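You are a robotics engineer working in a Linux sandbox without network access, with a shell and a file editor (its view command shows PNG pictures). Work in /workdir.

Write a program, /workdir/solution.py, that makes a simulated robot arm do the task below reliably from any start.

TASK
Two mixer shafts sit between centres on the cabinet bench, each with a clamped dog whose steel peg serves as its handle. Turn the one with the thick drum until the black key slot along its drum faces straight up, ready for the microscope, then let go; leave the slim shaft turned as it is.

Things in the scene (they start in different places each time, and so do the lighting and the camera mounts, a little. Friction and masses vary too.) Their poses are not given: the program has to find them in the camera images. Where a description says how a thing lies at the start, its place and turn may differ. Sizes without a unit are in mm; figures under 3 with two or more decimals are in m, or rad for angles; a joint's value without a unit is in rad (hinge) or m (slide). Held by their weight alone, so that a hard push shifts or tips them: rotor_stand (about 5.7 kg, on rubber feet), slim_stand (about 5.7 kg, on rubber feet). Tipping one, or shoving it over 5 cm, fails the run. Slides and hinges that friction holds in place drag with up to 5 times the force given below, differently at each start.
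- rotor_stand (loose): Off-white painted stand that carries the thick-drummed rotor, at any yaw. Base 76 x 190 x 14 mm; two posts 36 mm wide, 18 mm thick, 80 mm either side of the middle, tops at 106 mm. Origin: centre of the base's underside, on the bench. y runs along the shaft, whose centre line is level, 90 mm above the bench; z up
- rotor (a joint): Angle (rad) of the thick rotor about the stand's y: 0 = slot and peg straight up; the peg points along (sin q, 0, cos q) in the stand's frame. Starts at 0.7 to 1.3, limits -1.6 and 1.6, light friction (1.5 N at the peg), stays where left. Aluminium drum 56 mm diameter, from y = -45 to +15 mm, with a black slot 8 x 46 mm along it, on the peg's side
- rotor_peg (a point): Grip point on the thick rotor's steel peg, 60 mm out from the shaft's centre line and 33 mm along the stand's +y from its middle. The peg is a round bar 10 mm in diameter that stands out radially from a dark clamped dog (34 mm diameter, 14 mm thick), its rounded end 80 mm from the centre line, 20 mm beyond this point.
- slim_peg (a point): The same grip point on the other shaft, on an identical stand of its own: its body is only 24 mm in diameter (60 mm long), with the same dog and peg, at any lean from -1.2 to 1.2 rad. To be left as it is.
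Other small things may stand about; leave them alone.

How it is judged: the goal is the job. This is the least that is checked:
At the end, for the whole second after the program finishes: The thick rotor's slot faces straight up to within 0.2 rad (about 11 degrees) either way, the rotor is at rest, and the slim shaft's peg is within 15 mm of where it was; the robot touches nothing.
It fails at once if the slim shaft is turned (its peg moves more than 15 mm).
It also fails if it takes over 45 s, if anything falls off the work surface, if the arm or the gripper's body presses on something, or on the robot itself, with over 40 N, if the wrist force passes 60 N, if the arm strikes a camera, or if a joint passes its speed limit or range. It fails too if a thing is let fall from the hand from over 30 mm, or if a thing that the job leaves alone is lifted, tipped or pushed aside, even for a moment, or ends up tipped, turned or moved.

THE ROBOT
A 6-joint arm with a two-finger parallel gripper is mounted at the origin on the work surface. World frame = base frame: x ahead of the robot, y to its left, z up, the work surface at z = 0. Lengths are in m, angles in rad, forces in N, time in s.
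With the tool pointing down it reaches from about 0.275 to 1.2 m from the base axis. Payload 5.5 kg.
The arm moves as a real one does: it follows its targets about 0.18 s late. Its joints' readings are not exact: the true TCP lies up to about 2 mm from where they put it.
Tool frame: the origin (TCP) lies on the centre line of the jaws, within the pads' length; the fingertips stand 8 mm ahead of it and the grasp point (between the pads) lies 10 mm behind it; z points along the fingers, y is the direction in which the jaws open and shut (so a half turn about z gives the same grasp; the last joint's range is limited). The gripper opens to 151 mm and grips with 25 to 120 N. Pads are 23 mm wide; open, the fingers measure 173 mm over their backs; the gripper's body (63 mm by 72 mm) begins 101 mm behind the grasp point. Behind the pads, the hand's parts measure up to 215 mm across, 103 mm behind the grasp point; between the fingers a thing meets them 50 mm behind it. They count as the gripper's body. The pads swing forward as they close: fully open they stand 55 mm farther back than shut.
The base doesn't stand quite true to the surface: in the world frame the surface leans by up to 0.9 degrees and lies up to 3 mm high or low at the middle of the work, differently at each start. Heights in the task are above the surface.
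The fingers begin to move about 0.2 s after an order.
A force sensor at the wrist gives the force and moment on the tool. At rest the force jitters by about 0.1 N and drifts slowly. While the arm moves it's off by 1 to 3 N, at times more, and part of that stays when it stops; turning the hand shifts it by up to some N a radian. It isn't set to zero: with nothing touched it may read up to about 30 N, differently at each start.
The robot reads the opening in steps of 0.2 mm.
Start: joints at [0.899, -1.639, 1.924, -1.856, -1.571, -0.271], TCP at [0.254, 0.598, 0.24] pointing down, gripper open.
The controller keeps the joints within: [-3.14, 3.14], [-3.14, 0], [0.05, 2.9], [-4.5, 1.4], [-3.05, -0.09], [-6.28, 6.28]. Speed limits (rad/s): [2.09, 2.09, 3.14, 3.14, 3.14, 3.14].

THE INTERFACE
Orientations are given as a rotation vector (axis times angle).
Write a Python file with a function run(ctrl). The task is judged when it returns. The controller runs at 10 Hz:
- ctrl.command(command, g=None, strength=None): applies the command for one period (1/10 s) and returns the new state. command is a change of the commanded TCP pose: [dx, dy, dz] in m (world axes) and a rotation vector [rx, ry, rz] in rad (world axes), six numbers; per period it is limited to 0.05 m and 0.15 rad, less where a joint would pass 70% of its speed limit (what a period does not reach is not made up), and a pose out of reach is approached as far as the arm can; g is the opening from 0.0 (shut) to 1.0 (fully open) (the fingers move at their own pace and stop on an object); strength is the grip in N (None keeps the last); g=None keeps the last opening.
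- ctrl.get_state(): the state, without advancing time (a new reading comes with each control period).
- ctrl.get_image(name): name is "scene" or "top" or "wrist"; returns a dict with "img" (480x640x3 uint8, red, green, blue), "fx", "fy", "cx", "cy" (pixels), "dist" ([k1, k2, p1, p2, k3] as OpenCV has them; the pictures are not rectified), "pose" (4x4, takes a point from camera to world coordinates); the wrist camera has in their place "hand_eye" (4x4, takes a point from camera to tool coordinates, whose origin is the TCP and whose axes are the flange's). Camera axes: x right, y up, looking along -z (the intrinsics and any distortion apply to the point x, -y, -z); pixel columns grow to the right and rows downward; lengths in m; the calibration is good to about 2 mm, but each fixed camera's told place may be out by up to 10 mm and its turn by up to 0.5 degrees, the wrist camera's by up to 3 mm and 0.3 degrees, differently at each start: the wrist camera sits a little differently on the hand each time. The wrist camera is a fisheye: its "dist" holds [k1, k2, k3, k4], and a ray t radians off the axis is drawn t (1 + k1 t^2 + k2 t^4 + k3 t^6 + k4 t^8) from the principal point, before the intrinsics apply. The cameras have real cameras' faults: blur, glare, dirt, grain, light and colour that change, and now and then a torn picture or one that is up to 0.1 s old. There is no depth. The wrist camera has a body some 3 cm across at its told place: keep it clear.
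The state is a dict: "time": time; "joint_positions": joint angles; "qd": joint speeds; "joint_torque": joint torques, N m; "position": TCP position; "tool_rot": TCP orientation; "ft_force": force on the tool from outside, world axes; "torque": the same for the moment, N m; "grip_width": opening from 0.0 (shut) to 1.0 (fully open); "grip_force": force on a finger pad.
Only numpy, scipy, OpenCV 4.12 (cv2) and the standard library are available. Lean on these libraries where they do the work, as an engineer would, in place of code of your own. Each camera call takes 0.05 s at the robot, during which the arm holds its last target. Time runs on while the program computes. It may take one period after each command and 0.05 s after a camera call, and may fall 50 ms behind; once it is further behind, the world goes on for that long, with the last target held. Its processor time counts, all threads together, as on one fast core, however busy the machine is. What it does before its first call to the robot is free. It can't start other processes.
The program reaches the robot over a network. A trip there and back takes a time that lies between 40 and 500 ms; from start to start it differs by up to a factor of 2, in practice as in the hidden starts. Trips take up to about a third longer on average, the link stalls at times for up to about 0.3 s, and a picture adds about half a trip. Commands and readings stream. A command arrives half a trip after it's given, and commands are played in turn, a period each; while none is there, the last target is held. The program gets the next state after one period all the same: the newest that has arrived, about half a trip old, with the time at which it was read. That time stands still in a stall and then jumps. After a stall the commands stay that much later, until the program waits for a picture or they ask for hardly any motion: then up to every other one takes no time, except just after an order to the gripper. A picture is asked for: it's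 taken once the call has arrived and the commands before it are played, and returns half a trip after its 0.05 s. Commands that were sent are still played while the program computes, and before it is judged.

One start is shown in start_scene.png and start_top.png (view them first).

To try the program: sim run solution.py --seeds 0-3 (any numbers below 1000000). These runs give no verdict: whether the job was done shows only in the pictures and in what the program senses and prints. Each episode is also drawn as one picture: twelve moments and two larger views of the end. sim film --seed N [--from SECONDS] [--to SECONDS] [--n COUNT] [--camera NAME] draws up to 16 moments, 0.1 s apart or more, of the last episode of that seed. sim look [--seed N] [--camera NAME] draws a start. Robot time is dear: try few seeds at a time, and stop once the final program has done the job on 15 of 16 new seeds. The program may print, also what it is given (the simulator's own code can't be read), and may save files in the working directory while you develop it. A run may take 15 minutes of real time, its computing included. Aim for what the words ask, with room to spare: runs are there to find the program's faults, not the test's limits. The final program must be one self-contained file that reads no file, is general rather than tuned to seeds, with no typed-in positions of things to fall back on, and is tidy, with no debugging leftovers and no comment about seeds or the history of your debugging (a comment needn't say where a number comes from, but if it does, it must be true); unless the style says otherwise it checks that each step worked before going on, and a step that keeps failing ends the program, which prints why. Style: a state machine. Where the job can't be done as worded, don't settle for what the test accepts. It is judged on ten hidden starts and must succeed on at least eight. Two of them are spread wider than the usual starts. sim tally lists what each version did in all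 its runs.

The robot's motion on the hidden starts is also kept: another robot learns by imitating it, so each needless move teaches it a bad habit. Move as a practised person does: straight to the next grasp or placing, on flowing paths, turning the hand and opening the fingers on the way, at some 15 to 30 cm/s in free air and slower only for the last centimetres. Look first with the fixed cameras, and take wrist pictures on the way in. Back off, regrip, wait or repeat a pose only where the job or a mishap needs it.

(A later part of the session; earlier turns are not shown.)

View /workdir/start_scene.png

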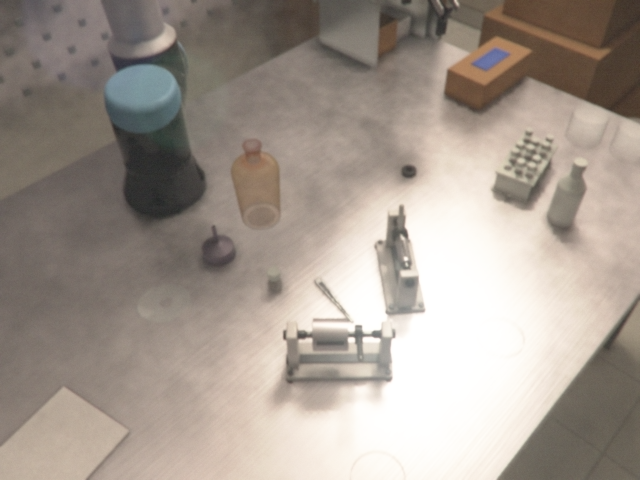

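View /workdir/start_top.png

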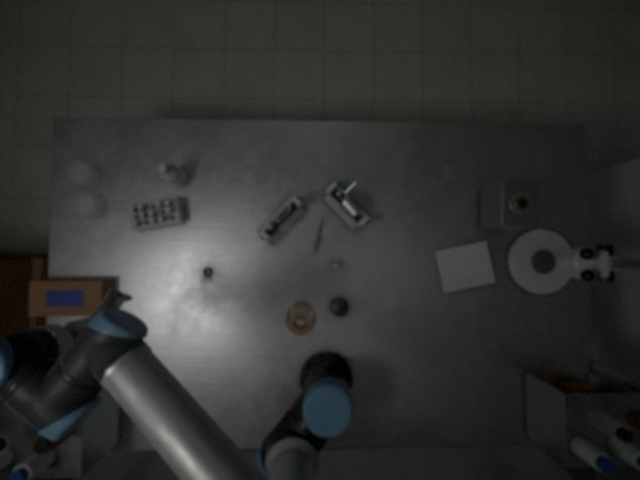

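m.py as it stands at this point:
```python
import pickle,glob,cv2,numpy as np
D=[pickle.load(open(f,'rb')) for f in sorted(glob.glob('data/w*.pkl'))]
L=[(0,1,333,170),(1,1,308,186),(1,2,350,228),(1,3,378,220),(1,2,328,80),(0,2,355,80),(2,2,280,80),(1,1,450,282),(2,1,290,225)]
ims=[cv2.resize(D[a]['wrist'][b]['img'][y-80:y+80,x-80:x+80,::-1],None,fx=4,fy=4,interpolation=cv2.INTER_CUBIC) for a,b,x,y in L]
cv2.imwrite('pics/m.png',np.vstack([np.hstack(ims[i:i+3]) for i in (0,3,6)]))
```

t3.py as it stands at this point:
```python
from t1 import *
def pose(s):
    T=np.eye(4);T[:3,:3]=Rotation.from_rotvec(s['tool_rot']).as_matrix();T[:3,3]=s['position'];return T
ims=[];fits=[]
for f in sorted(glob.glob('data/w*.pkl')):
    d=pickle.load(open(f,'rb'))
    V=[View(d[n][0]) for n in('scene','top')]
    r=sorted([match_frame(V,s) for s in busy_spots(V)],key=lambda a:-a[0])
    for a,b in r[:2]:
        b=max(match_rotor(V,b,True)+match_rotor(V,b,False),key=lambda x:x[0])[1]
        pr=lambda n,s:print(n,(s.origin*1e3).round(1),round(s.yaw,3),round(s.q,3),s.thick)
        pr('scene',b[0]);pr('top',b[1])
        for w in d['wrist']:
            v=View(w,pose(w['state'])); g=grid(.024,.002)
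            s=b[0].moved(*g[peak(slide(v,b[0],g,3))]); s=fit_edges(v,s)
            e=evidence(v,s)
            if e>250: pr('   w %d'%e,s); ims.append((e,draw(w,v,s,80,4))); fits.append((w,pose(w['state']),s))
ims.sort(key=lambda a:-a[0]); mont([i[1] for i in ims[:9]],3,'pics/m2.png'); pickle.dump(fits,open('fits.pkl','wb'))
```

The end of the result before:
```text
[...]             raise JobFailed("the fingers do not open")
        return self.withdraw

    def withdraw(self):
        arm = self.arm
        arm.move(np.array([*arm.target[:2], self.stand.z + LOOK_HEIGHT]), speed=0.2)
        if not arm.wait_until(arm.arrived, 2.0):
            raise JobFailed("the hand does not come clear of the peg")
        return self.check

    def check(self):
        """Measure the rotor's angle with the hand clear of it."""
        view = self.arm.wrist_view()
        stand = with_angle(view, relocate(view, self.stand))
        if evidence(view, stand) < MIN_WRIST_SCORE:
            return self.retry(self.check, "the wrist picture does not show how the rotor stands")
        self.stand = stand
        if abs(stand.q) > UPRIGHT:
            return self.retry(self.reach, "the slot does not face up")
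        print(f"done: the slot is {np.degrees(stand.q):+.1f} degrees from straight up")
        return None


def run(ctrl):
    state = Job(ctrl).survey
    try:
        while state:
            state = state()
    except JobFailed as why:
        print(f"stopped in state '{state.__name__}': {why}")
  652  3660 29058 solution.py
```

```bash
cd /workdir; grep -E '^(def|class) ' solution.py | sort | uniq -d; grep -niE 'seed|pickle|open\(|debug' solution.py; md5sum solution.py; sim run solution.py --seeds 2000-2015
```

```text
f8bfb38a19cd73c5aaafcec22207cf7f  solution.py
seed 2000: ran (12.2 s, 1.2 s of it while the program computed)
  peaks (forces smoothed over 0.04 s; joint_speed as a share of its limit): {'wrist_N': 10.63, 'joint_speed': 0.27}
  printed:
    done: the slot is -1.8 degrees from straight up
seed 2001: ran (12.59 s, 1.07 s of it while the program computed)
  peaks (forces smoothed over 0.04 s; joint_speed as a share of its limit): {'wrist_N': 12.97, 'joint_speed': 0.3}
  printed:
    done: the slot is +1.1 degrees from straight up
seed 2002: ran (12.11 s, 1.21 s of it while the program computed)
  peaks (forces smoothed over 0.04 s; joint_speed as a share of its limit): {'wrist_N': 11.95, 'joint_speed': 0.29}
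  printed:
    done: the slot is -0.7 degrees from straight up
seed 2003: ran (11.92 s, 1.1 s of it while the program computed)
  peaks (forces smoothed over 0.04 s; joint_speed as a share of its limit): {'wrist_N': 13.49, 'joint_speed': 0.28}
  printed:
    done: the slot is +1.0 degrees from straight up
seed 2004: ran (12.54 s, 1.13 s of it while the program computed)
  peaks (forces smoothed over 0.04 s; joint_speed as a share of its limit): {'wrist_N': 13.3, 'joint_speed': 0.36}
  printed:
    done: the slot is -0.4 degrees from straight up
seed 2005: ran (10.85 s, 1.18 s of it while the program computed)
  peaks (forces smoothed over 0.04 s; joint_speed as a share of its limit): {'wrist_N': 12.01, 'joint_speed': 0.22}
  printed:
    done: the slot is +1.8 degrees from straight up
seed 2006: ran (12.09 s, 1.09 s of it while the program computed)
  peaks (forces smoothed over 0.04 s; joint_speed as a share of its limit): {'wrist_N': 12.78, 'joint_speed': 0.28}
  printed:
    done: the slot is -1.9 degrees from straight up
seed 2007: ran (12.72 s, 1.2 s of it while the program computed)
  peaks (forces smoothed over 0.04 s; joint_speed as a share of its limit): {'wrist_N': 17.73, 'joint_speed': 0.3}
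  printed:
    done: the slot is -2.3 degrees from straight up
seed 2008: ran (11.75 s, 1.11 s of it while the program computed)
  peaks (forces smoothed over 0.04 s; joint_speed as a share of its limit): {'wrist_N': 7.3, 'joint_speed': 0.37}
  printed:
    done: the slot is +1.7 degrees from straight up
seed 2009: ran (10.24 s, 1.22 s of it while the program computed)
  peaks (forces smoothed over 0.04 s; joint_speed as a share of its limit): {'wrist_N': 15.88, 'joint_speed': 0.19}
  printed:
    done: the slot is -3.5 degrees from straight up
seed 2010: ran (11.61 s, 1.26 s of it while the program computed)
  peaks (forces smoothed over 0.04 s; joint_speed as a share of its limit): {'wrist_N': 11.18, 'joint_speed': 0.33}
  printed:
    done: the slot is -1.7 degrees from straight up
seed 2011: ran (12.52 s, 1.13 s of it while the program computed)
  peaks (forces smoothed over 0.04 s; joint_speed as a share of its limit): {'wrist_N': 11.97, 'joint_speed': 0.3}
  printed:
    done: the slot is -1.3 degrees from straight up
seed 2012: ran (12.37 s, 1.2 s of it while the program computed)
  peaks (forces smoothed over 0.04 s; joint_speed as a share of its limit): {'wrist_N': 10.77, 'joint_speed': 0.25}
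  printed:
    done: the slot is +0.7 degrees from straight up
seed 2013: ran (12.59 s, 1.21 s of it while the program computed)
  peaks (forces smoothed over 0.04 s; joint_speed as a share of its limit): {'wrist_N': 8.72, 'joint_speed': 0.34}
  printed:
    done: the slot is +0.1 degrees from straight up
seed 2014: ran (11.67 s, 1.19 s of it while the program computed)
  peaks (forces smoothed over 0.04 s; joint_speed as a share of its limit): {'wrist_N': 10.23, 'joint_speed': 0.24}
  printed:
    done: the slot is -2.7 degrees from straight up
seed 2015: ran (12.36 s, 1.18 s of it while the program computed)
  peaks (forces smoothed over 0.04 s; joint_speed as a share of its limit): {'wrist_N': 19.15, 'joint_speed': 0.34}
  printed:
    done: the slot is -3.1 degrees from straight up
seed 2000 drawn, picture: /workdir/pics/film_55_2000.png
seed 2001 drawn, picture: /workdir/pics/film_55_2001.png
seed 2002 drawn, picture: /workdir/pics/film_55_2002.png
seed 2003 drawn, picture: /workdir/pics/film_55_2003.png
seed 2004 drawn, picture: /workdir/pics/film_55_2004.png
seed 2005 drawn, picture: /workdir/pics/film_55_2005.png
seed 2006 drawn, picture: /workdir/pics/film_55_2006.png
seed 2007 drawn, picture: /workdir/pics/film_55_2007.png
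seed 2008 drawn, picture: /workdir/pics/film_55_2008.png
seed 2009 drawn, picture: /workdir/pics/film_55_2009.png
seed 2010 drawn, picture: /workdir/pics/film_55_2010.png
seed 2011 drawn, picture: /workdir/pics/film_55_2011.png
seed 2012 drawn, picture: /workdir/pics/film_55_2012.png
seed 2013 drawn, picture: /workdir/pics/film_55_2013.png
seed 2014 drawn, picture: /workdir/pics/film_55_2014.png
seed 2015 drawn, picture: /workdir/pics/film_55_2015.png
16 run
```

```bash
cd /workdir; python3 - <<'E'
import cv2,numpy as np
A=[];B=[]
for s in range(2000,2016):
    f=cv2.imread(f'pics/film_55_{s}.png')
    a=cv2.resize(f[850:930,240:360],None,fx=4,fy=4,interpolation=cv2.INTER_CUBIC); cv2.putText(a,str(s),(5,20),0,.6,(0,0,255),2); A.append(a)
    b=cv2.resize(np.hstack([f[65:225,70:240],f[515:675,970:1140]]),None,fx=1.9,fy=1.9,interpolation=cv2.INTER_CUBIC); cv2.putText(b,str(s),(5,20),0,.6,(0,0,255),2); B.append(b)
B+=[B[0]*0]*2
cv2.imwrite('pics/m.png',np.vstack([np.hstack(A[i:i+4]) for i in range(0,16,4)]))
cv2.imwrite('pics/m2.png',np.vstack([np.hstack(B[i:i+3]) for i in range(0,18,3)]))
E
sim tally
```

View /workdir/pics/m.png

View /workdir/pics/m2.png

```text
version 1, grab.py: 4 runs, on seeds 0-3; peak wrist force 0 N, highest fall 0 mm, largest shift of a thing to be left alone 0 mm
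version 2, grab.py: 16 runs, on seeds 4-19; peak wrist force 0 N, highest fall 0 mm, largest shift of a thing to be left alone 0 mm
version 3, grab2.py: 3 runs, on seeds 14-16; peak wrist force 2 N, highest fall 0 mm, largest shift of a thing to be left alone 0 mm
version 4, dev.py: 3 runs, on seeds 14-16; peak wrist force 28 N, highest fall 0 mm, largest shift of a thing to be left alone 0 mm
version 5, dev.py: 4 runs, on seeds 0,8,15,18; peak wrist force 26 N, highest fall 0 mm, largest shift of a thing to be left alone 15 mm
version 6, dev.py: 8 runs, on seeds 0,100-106; peak wrist force 16 N, highest fall 0 mm, largest shift of a thing to be left alone 0 mm
version 7, wrong.py: 1 runs, on seeds 105; peak wrist force 14 N, highest fall 0 mm, largest shift of a thing to be left alone 0 mm
version 8, solution.py as it stands: 16 runs, on seeds 2000-2015; peak wrist force 19 N, highest fall 0 mm, largest shift of a thing to be left alone 15 mm
```

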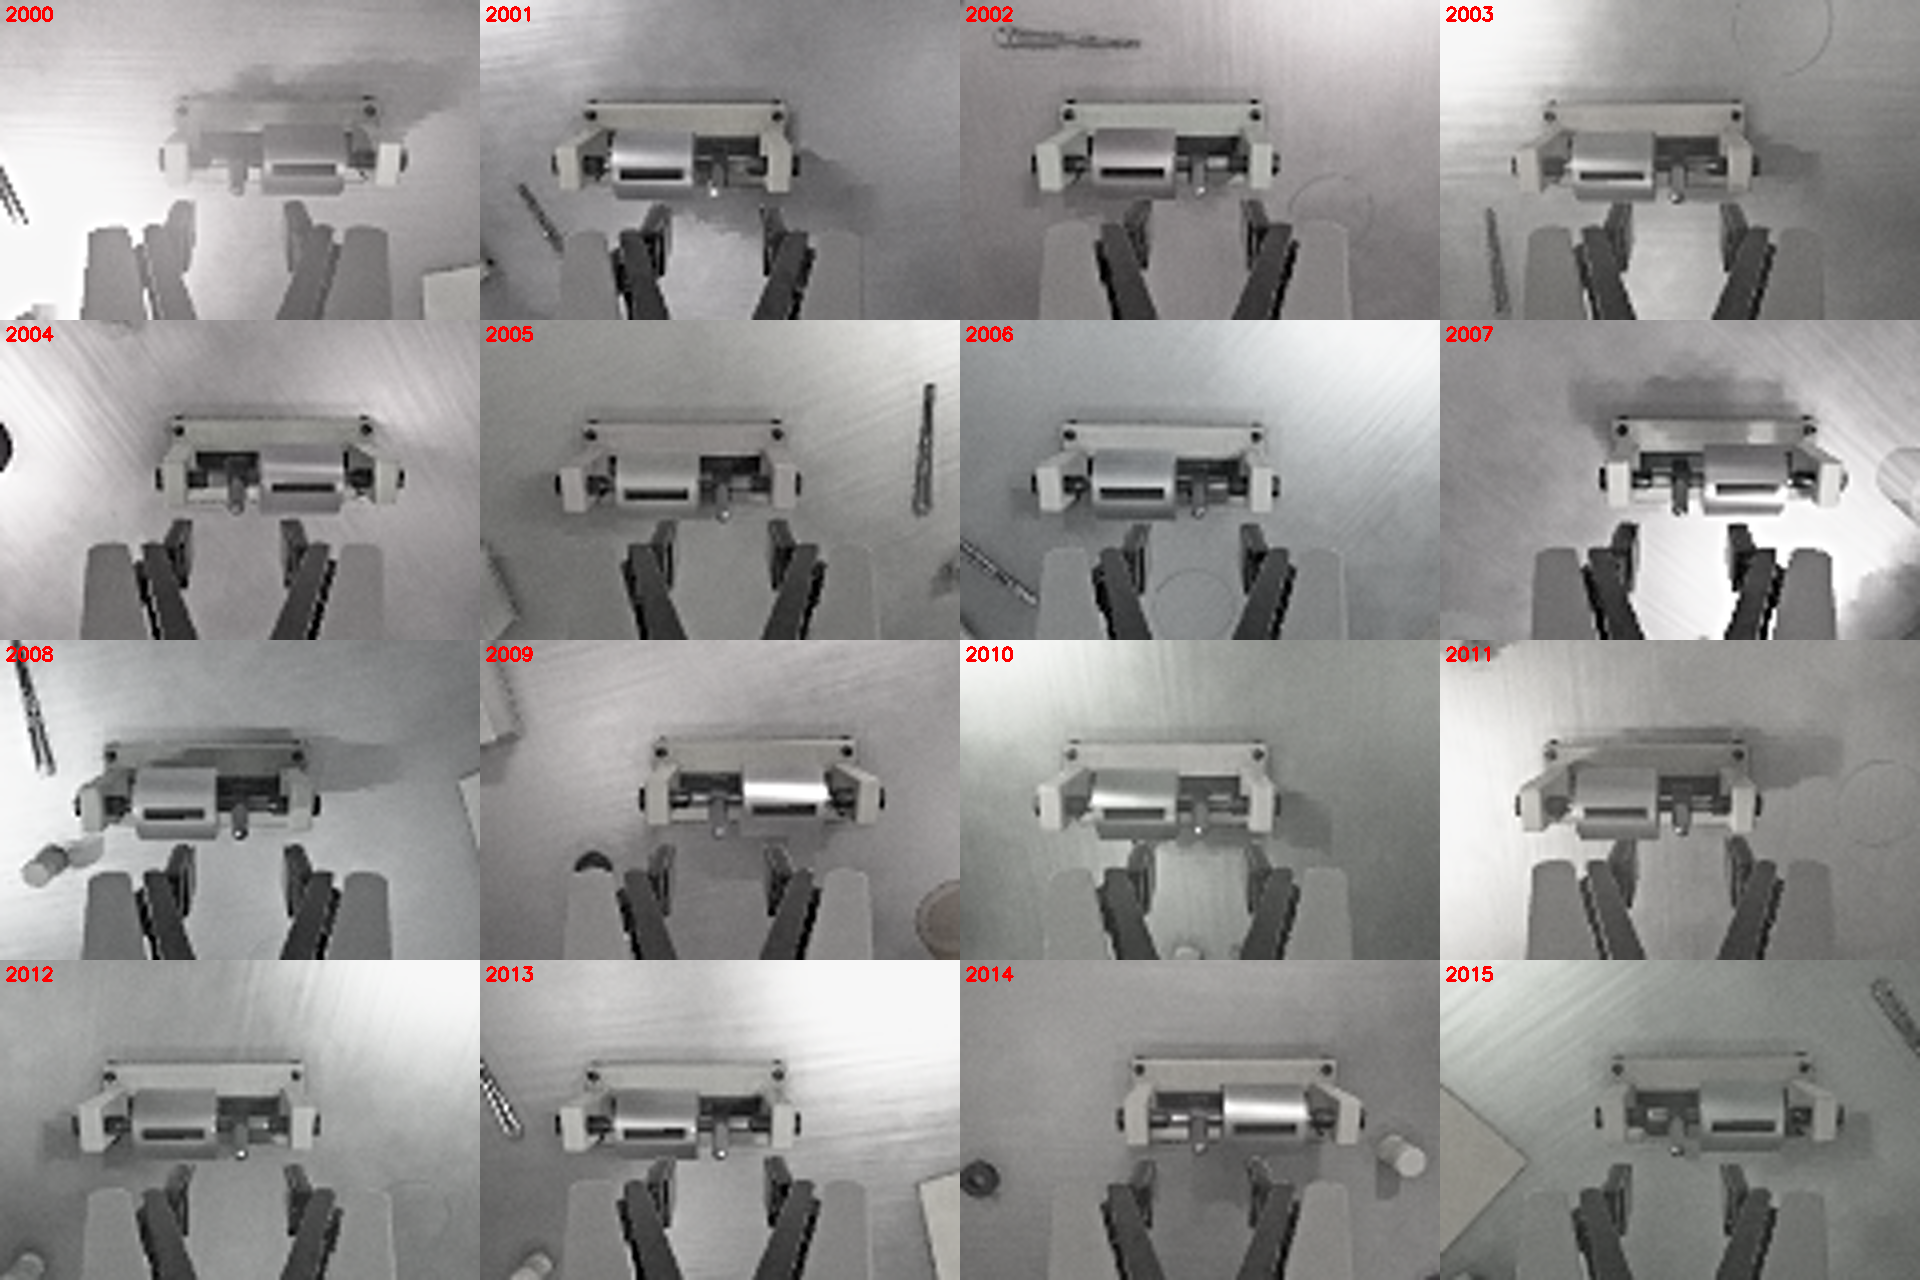

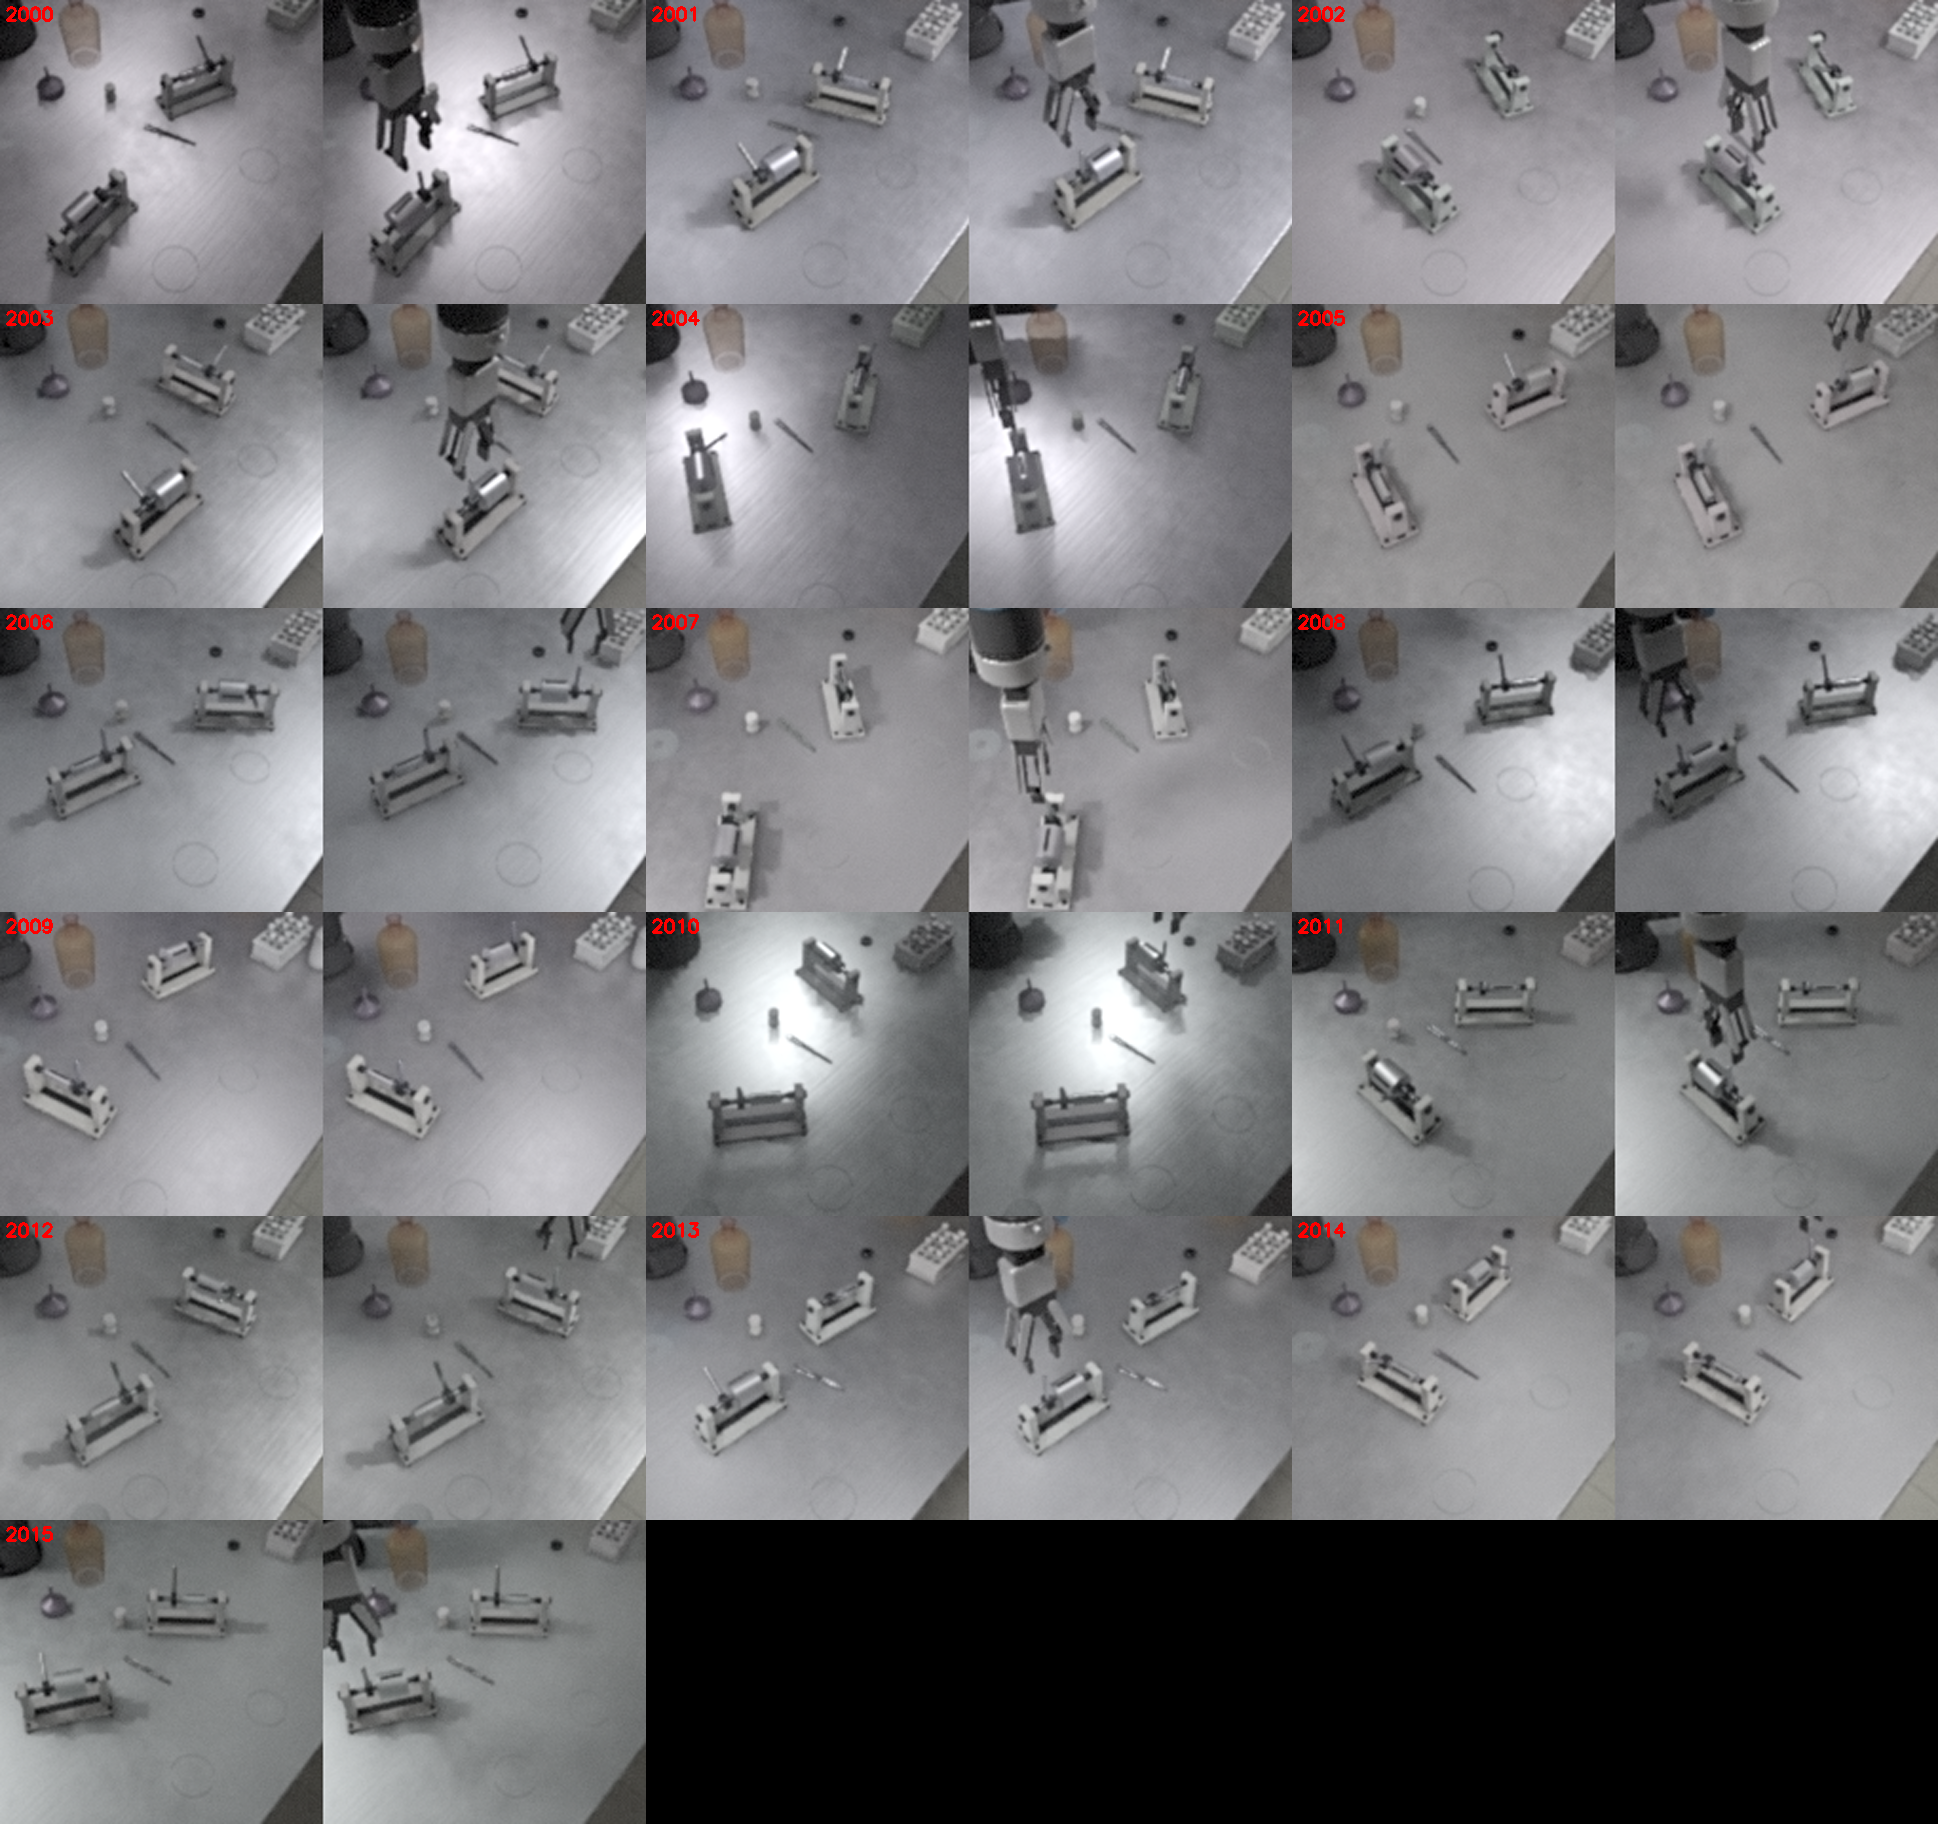

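```bash
cd /workdir; for s in 8 18; do for c in top scene; do sim film --seed $s --n 2 --camera $c; done; done; python3 - <<'E'
import cv2,glob,os
for f in sorted(glob.glob('pics/*'),key=os.path.getmtime)[-4:]: print(f,cv2.imread(f).shape)
E
python3 - <<'E'
import pickle,numpy as np
np.set_printoptions(suppress=True,precision=1,floatmode='fixed',linewidth=200)
for n in ['051370','012296']:
  print(n)
  for nm,s,t,p,f in pickle.load(open(f'/workdir/data/r{n}.pkl','rb'))['log'][::2]:
    print(nm[:4],'%.2f'%s['time'],s['position']*1e3,f,s['joint_torque'])
E
```

View /workdir/pics/film_30_18.png

View /workdir/pics/film_30_8.png

```text
picture: /workdir/pics/part_0_8.png
picture: /workdir/pics/part_1_8.png
picture: /workdir/pics/part_2_18.png
picture: /workdir/pics/part_3_18.png
pics/part_0_8.png (450, 1200, 3)
pics/part_1_8.png (450, 1200, 3)
pics/part_2_18.png (450, 1200, 3)
pics/part_3_18.png (450, 1200, 3)
051370
appr 1.40 [253.6 598.5 240.0] [-0.0  0.0 -0.1] [ -0.3 -39.9 -47.3  -4.5  -0.0  -0.0]
appr 1.59 [253.8 598.2 240.0] [ 0.8 -0.1  0.0] [ -1.9 -41.5 -46.6  -4.5  -0.1  -0.3]
appr 1.81 [257.1 589.8 239.5] [1.1 0.3 0.3] [ -3.9 -42.3 -46.0  -4.5  -0.1  -0.6]
appr 2.02 [266.9 565.0 238.2] [ 1.2  0.1 -0.9] [ -4.8 -39.2 -45.9  -4.4  -0.1  -0.7]
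appr 2.19 [280.4 530.8 236.4] [ 0.4 -0.0 -0.0] [ -3.6 -33.0 -46.8  -4.4  -0.1  -0.5]
appr 2.20 [281.1 528.9 236.3] [ 0.3 -0.3 -0.0] [ -3.4 -32.6 -46.9  -4.4  -0.1  -0.5]
appr 2.61 [311.7 449.3 231.8] [ 0.8  0.2 -0.4] [ -9.7 -26.7 -46.0  -4.4  -0.3  -1.5]
appr 2.80 [324.8 416.1 229.9] [-0.1 -1.1  0.0] [ -5.1 -19.6 -47.2  -4.5  -0.1  -0.6]
appr 2.98 [340.5 375.9 227.7] [ 0.1 -0.0 -0.1] [ -2.4 -14.0 -47.9  -4.5  -0.0  -0.2]
appr 3.21 [362.1 320.6 224.5] [ 0.3 -1.4  0.2] [  1.6  -8.6 -48.5  -4.6   0.1   0.3]
appr 3.42 [377.9 278.8 222.0] [-0.6 -0.7  0.6] [  5.5  -6.7 -48.5  -4.6   0.1   0.8]
appr 3.58 [386.0 257.1 220.8] [-1.1 -0.8  0.3] [  6.9  -6.5 -48.4  -4.6   0.2   1.0]
appr 3.81 [390.3 245.4 220.1] [-0.4 -1.4 -0.2] [  2.7  -6.7 -48.1  -4.6   0.1   0.4]
reac 4.38 [390.9 243.7 220.0] [-0.2 -0.1  0.1] [ -0.2  -6.9 -47.9  -4.5  -0.0  -0.0]
reac 4.59 [392.5 246.5 219.4] [-0.1  0.2  0.9] [  1.9  -3.4 -48.2  -4.7   0.1   0.2]
reac 4.79 [400.0 259.5 215.6] [-0.6  0.2  0.3] [  2.8  -3.2 -47.4  -4.9   0.1   0.3]
reac 4.99 [413.8 283.6 202.3] [-0.5  0.1  0.7] [ -1.1 -12.7 -44.8  -4.7  -0.0  -0.1]
reac 5.17 [425.2 304.0 179.1] [-0.5  0.0  0.5] [ -3.2 -23.4 -44.6  -4.4  -0.1  -0.3]
reac 5.38 [431.0 315.2 152.8] [-0.4  0.3 -1.1] [ -1.7 -28.0 -46.4  -4.2  -0.1  -0.2]
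gras 5.60 [432.9 318.7 134.5] [-0.3 -0.3  0.4] [ -0.6 -24.9 -44.5  -4.5  -0.0  -0.0]
gras 5.76 [433.2 319.3 125.7] [-0.3 -0.2 -0.3] [ -0.1 -27.6 -45.8  -4.3  -0.0  -0.0]
gras 6.00 [433.3 319.4 122.1] [-0.3 -0.3  0.3] [ -0.2 -25.1 -44.1  -4.5  -0.0   0.0]
gras 6.18 [433.6 319.6 122.1] [-0.3 -0.8  2.6] [ -0.2 -23.5 -42.1  -4.1   0.0   0.0]
turn 6.40 [433.6 319.6 122.1] [-0.4 -0.6  2.9] [ -0.2 -23.4 -42.0  -4.1   0.0   0.0]
turn 6.59 [433.5 319.0 122.8] [ 1.6 -4.1 -4.1] [ -0.8 -28.2 -44.2  -3.2  -0.4  -0.1]
turn 6.79 [433.4 315.2 127.7] [ 3.3 -5.5 -7.5] [ -1.4 -29.5 -45.1  -2.8  -0.9  -0.2]
turn 6.98 [433.4 307.5 135.8] [ 3.1 -5.5 -8.4] [ -0.9 -27.2 -45.8  -3.1  -0.9  -0.1]
turn 7.19 [433.4 296.0 144.4] [ 3.5 -5.1 -9.3] [ -0.8 -25.3 -46.8  -3.4  -1.1  -0.1]
turn 7.38 [433.4 284.5 150.2] [ 4.2 -4.3 -9.6] [ -1.4 -23.6 -47.4  -3.6  -1.5  -0.1]
turn 7.60 [433.3 269.6 154.3] [ 5.8 -2.9 -7.0] [ -1.2 -20.4 -47.7  -4.0  -2.2   0.1]
rele 7.78 [433.3 260.4 155.3] [ 6.9 -2.3 -7.0] [ -0.2 -18.8 -48.3  -4.2  -2.6   0.2]
rele 7.99 [433.3 256.0 155.4] [ 6.9 -2.6 -6.5] [ -1.7 -19.5 -48.2  -4.1  -2.7   0.1]
with 8.19 [433.6 254.9 155.8] [-0.6 -0.1  0.5] [ -0.0 -16.6 -45.6  -4.6  -0.0   0.0]
with 8.40 [433.5 254.8 156.0] [-0.3 -0.4 -0.2] [ -0.1 -18.0 -46.8  -4.5   0.0   0.0]
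with 8.60 [433.4 254.8 163.2] [-0.2 -0.1  0.1] [  0.0 -19.9 -49.1  -4.2   0.0   0.0]
with 8.79 [433.7 254.8 184.7] [ 0.3 -0.2  0.3] [ -0.2 -15.3 -46.6  -4.5  -0.0   0.0]
with 9.00 [433.9 254.9 208.6] [-0.5 -0.5  1.0] [ -0.4 -11.8 -44.2  -4.9  -0.0   0.0]
with 9.19 [433.8 254.9 216.7] [-0.0 -0.3 -0.0] [ -0.3 -13.5 -46.3  -4.7   0.0  -0.0]
012296
appr 1.18 [253.6 598.5 240.0] [-0.1  0.2 -0.0] [  0.6 -41.1 -47.0  -4.5   0.0   0.0]
appr 1.38 [254.4 595.7 239.9] [-0.5 -0.8  0.3] [ -2.3 -44.1 -45.3  -4.3  -0.1  -0.2]
appr 1.58 [258.7 580.5 239.6] [ 0.2 -0.9  0.1] [ -3.9 -43.8 -45.8  -4.4  -0.1  -0.3]
appr 1.79 [268.7 545.9 239.0] [ 0.5 -1.1  0.7] [ -4.1 -38.1 -46.0  -4.3  -0.1  -0.4]
appr 1.99 [282.1 498.9 238.1] [0.1 0.5 0.0] [ -1.7 -28.4 -47.2  -4.4  -0.0  -0.2]
appr 2.18 [295.6 450.6 237.1] [ 0.7  0.1 -0.7] [ -1.6 -21.5 -47.7  -4.4   0.0  -0.2]
appr 2.30 [303.9 421.0 236.3] [-0.3  0.1  1.3] [ -1.5 -17.8 -47.8  -4.4   0.0  -0.2]
appr 2.59 [319.5 363.2 234.8] [0.4 1.1 0.2] [ 10.0  -6.4 -49.4  -4.7   0.2   0.8]
appr 2.79 [325.1 342.6 234.2] [-0.9 -1.1  0.5] [-10.8 -14.1 -46.9  -4.3  -0.2  -0.9]
appr 2.98 [337.0 301.6 233.4] [ 0.4 -0.1  0.1] [ -3.3  -5.3 -48.2  -4.5  -0.0  -0.3]
appr 3.18 [351.7 249.6 232.1] [-0.0  0.3  0.3] [ -1.5  -0.1 -48.6  -4.6  -0.0  -0.1]
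appr 3.38 [365.8 199.0 230.9] [-0.2 -0.3  0.5] [ -0.7   3.3 -48.7  -4.6  -0.0  -0.0]
appr 3.58 [379.9 148.3 229.7] [-0.8 -1.0  0.6] [  0.2   5.2 -48.8  -4.6  -0.0   0.0]
appr 3.79 [394.6  95.6 228.3] [ 0.2  0.2 -0.9] [  0.9   5.6 -48.8  -4.6  -0.0   0.1]
appr 3.98 [407.5  49.1 227.3] [ 0.1  0.2 -0.1] [  1.6   4.6 -48.8  -4.6  -0.0   0.2]
appr 4.18 [422.2  -3.8 226.2] [-1.2  0.0 -0.8] [  1.8   2.0 -48.7  -4.6  -0.0   0.2]
appr 4.39 [436.8 -56.7 225.0] [ 0.5 -0.6 -0.2] [  1.8  -2.0 -48.5  -4.6  -0.0   0.2]
appr 4.58 [ 450.3 -105.4  224.0] [-1.1 -0.1  0.6] [  1.7  -6.5 -48.3  -4.5  -0.0   0.2]
appr 4.78 [ 464.3 -156.2  222.9] [ 0.6  0.6 -1.2] [  1.5 -12.0 -48.0  -4.5  -0.0   0.2]
appr 4.98 [ 477.7 -205.1  221.7] [-0.7 -0.1 -0.4] [  4.1 -22.4 -46.5  -4.3   0.0   0.2]
appr 5.18 [ 487.5 -241.9  220.7] [0.2 0.5 0.3] [  4.3 -28.9 -45.7  -4.2   0.0   0.2]
appr 5.39 [ 492.8 -261.7  220.2] [ 0.0  0.4 -0.0] [  3.5 -30.7 -45.6  -4.3   0.0   0.1]
reac 5.78 [ 494.2 -266.8  220.0] [-0.2 -0.5 -0.2] [ -0.1 -26.2 -46.9  -4.5  -0.0   0.0]
reac 5.97 [ 495.2 -268.4  219.5] [ 0.1 -1.0  0.2] [ -1.8 -20.7 -47.4  -4.8  -0.1  -0.1]
reac 6.16 [ 501.3 -277.8  215.0] [-0.1 -1.3  0.6] [ -2.0 -20.0 -45.6  -5.0  -0.1  -0.1]
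reac 6.38 [ 514.0 -297.8  195.6] [ 0.5 -0.3 -0.4] [  1.1 -34.9 -43.7  -4.5  -0.0   0.1]
reac 6.58 [ 521.0 -309.0  170.4] [ 0.1  0.4 -0.3] [  1.0 -41.3 -45.9  -4.2  -0.0   0.1]
reac 6.78 [ 523.3 -312.7  152.3] [-0.6 -0.6 -0.0] [  0.0 -38.4 -44.6  -4.4  -0.0   0.0]
gras 6.97 [ 523.8 -313.4  141.2] [ 0.1 -0.3 -0.5] [ -0.1 -40.5 -45.7  -4.3  -0.0   0.0]
gras 7.17 [ 523.9 -313.6  138.0] [-0.2 -0.2  0.2] [ -0.3 -38.1 -44.2  -4.5  -0.0   0.0]
gras 7.37 [ 523.2 -313.3  137.4] [  3.7 -11.1   7.9] [ -0.1 -32.4 -45.5  -7.5   1.6   0.1]
turn 7.58 [ 523.3 -313.3  137.5] [  4.5 -11.0   7.1] [  0.8 -34.1 -46.5  -7.7   1.7   0.1]
turn 7.78 [ 524.1 -312.1  138.8] [ 6.4 -6.6 -1.3] [  4.1 -39.4 -49.2  -6.8   2.5   0.2]
turn 7.95 [ 527.5 -308.4  143.3] [ 6.4 -4.1 -4.4] [  4.1 -40.2 -49.5  -6.4   2.4   0.2]
turn 8.18 [ 535.7 -299.9  151.3] [ 3.9 -2.3 -7.2] [  2.7 -41.3 -49.7  -6.0   1.9   0.1]
turn 8.38 [ 543.7 -291.8  156.4] [ 5.3 -1.0 -8.6] [  3.2 -42.2 -49.9  -5.7   2.3   0.0]
turn 8.57 [ 552.4 -282.9  159.6] [ 6.3 -0.9 -7.5] [  2.4 -42.5 -49.3  -5.7   2.7  -0.1]
rele 8.78 [ 559.1 -276.2  160.7] [ 6.7 -0.3 -7.7] [  2.0 -43.4 -48.9  -5.4   2.9  -0.2]
rele 8.97 [ 561.6 -273.7  160.8] [ 7.2  0.2 -6.8] [  3.4 -43.4 -49.0  -5.3   3.0  -0.1]
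with 9.18 [ 562.8 -273.1  161.4] [ 0.1 -0.1 -0.2] [ -0.3 -39.2 -44.7  -4.5  -0.0  -0.0]
with 9.35 [ 562.9 -273.0  162.3] [-0.1 -0.0 -0.4] [  0.0 -41.8 -46.5  -4.2  -0.0  -0.0]
with 9.58 [ 562.8 -273.0  176.5] [ 0.0 -0.0 -0.6] [  0.1 -42.3 -48.3  -4.2  -0.0  -0.0]
with 9.76 [ 563.1 -273.2  199.1] [ 0.2 -0.6  1.0] [ -0.3 -35.7 -44.5  -4.7  -0.0   0.0]
with 9.97 [ 563.1 -273.2  218.8] [-0.6 -0.2  1.0] [ -0.3 -34.1 -43.9  -4.8  -0.0   0.0]
```

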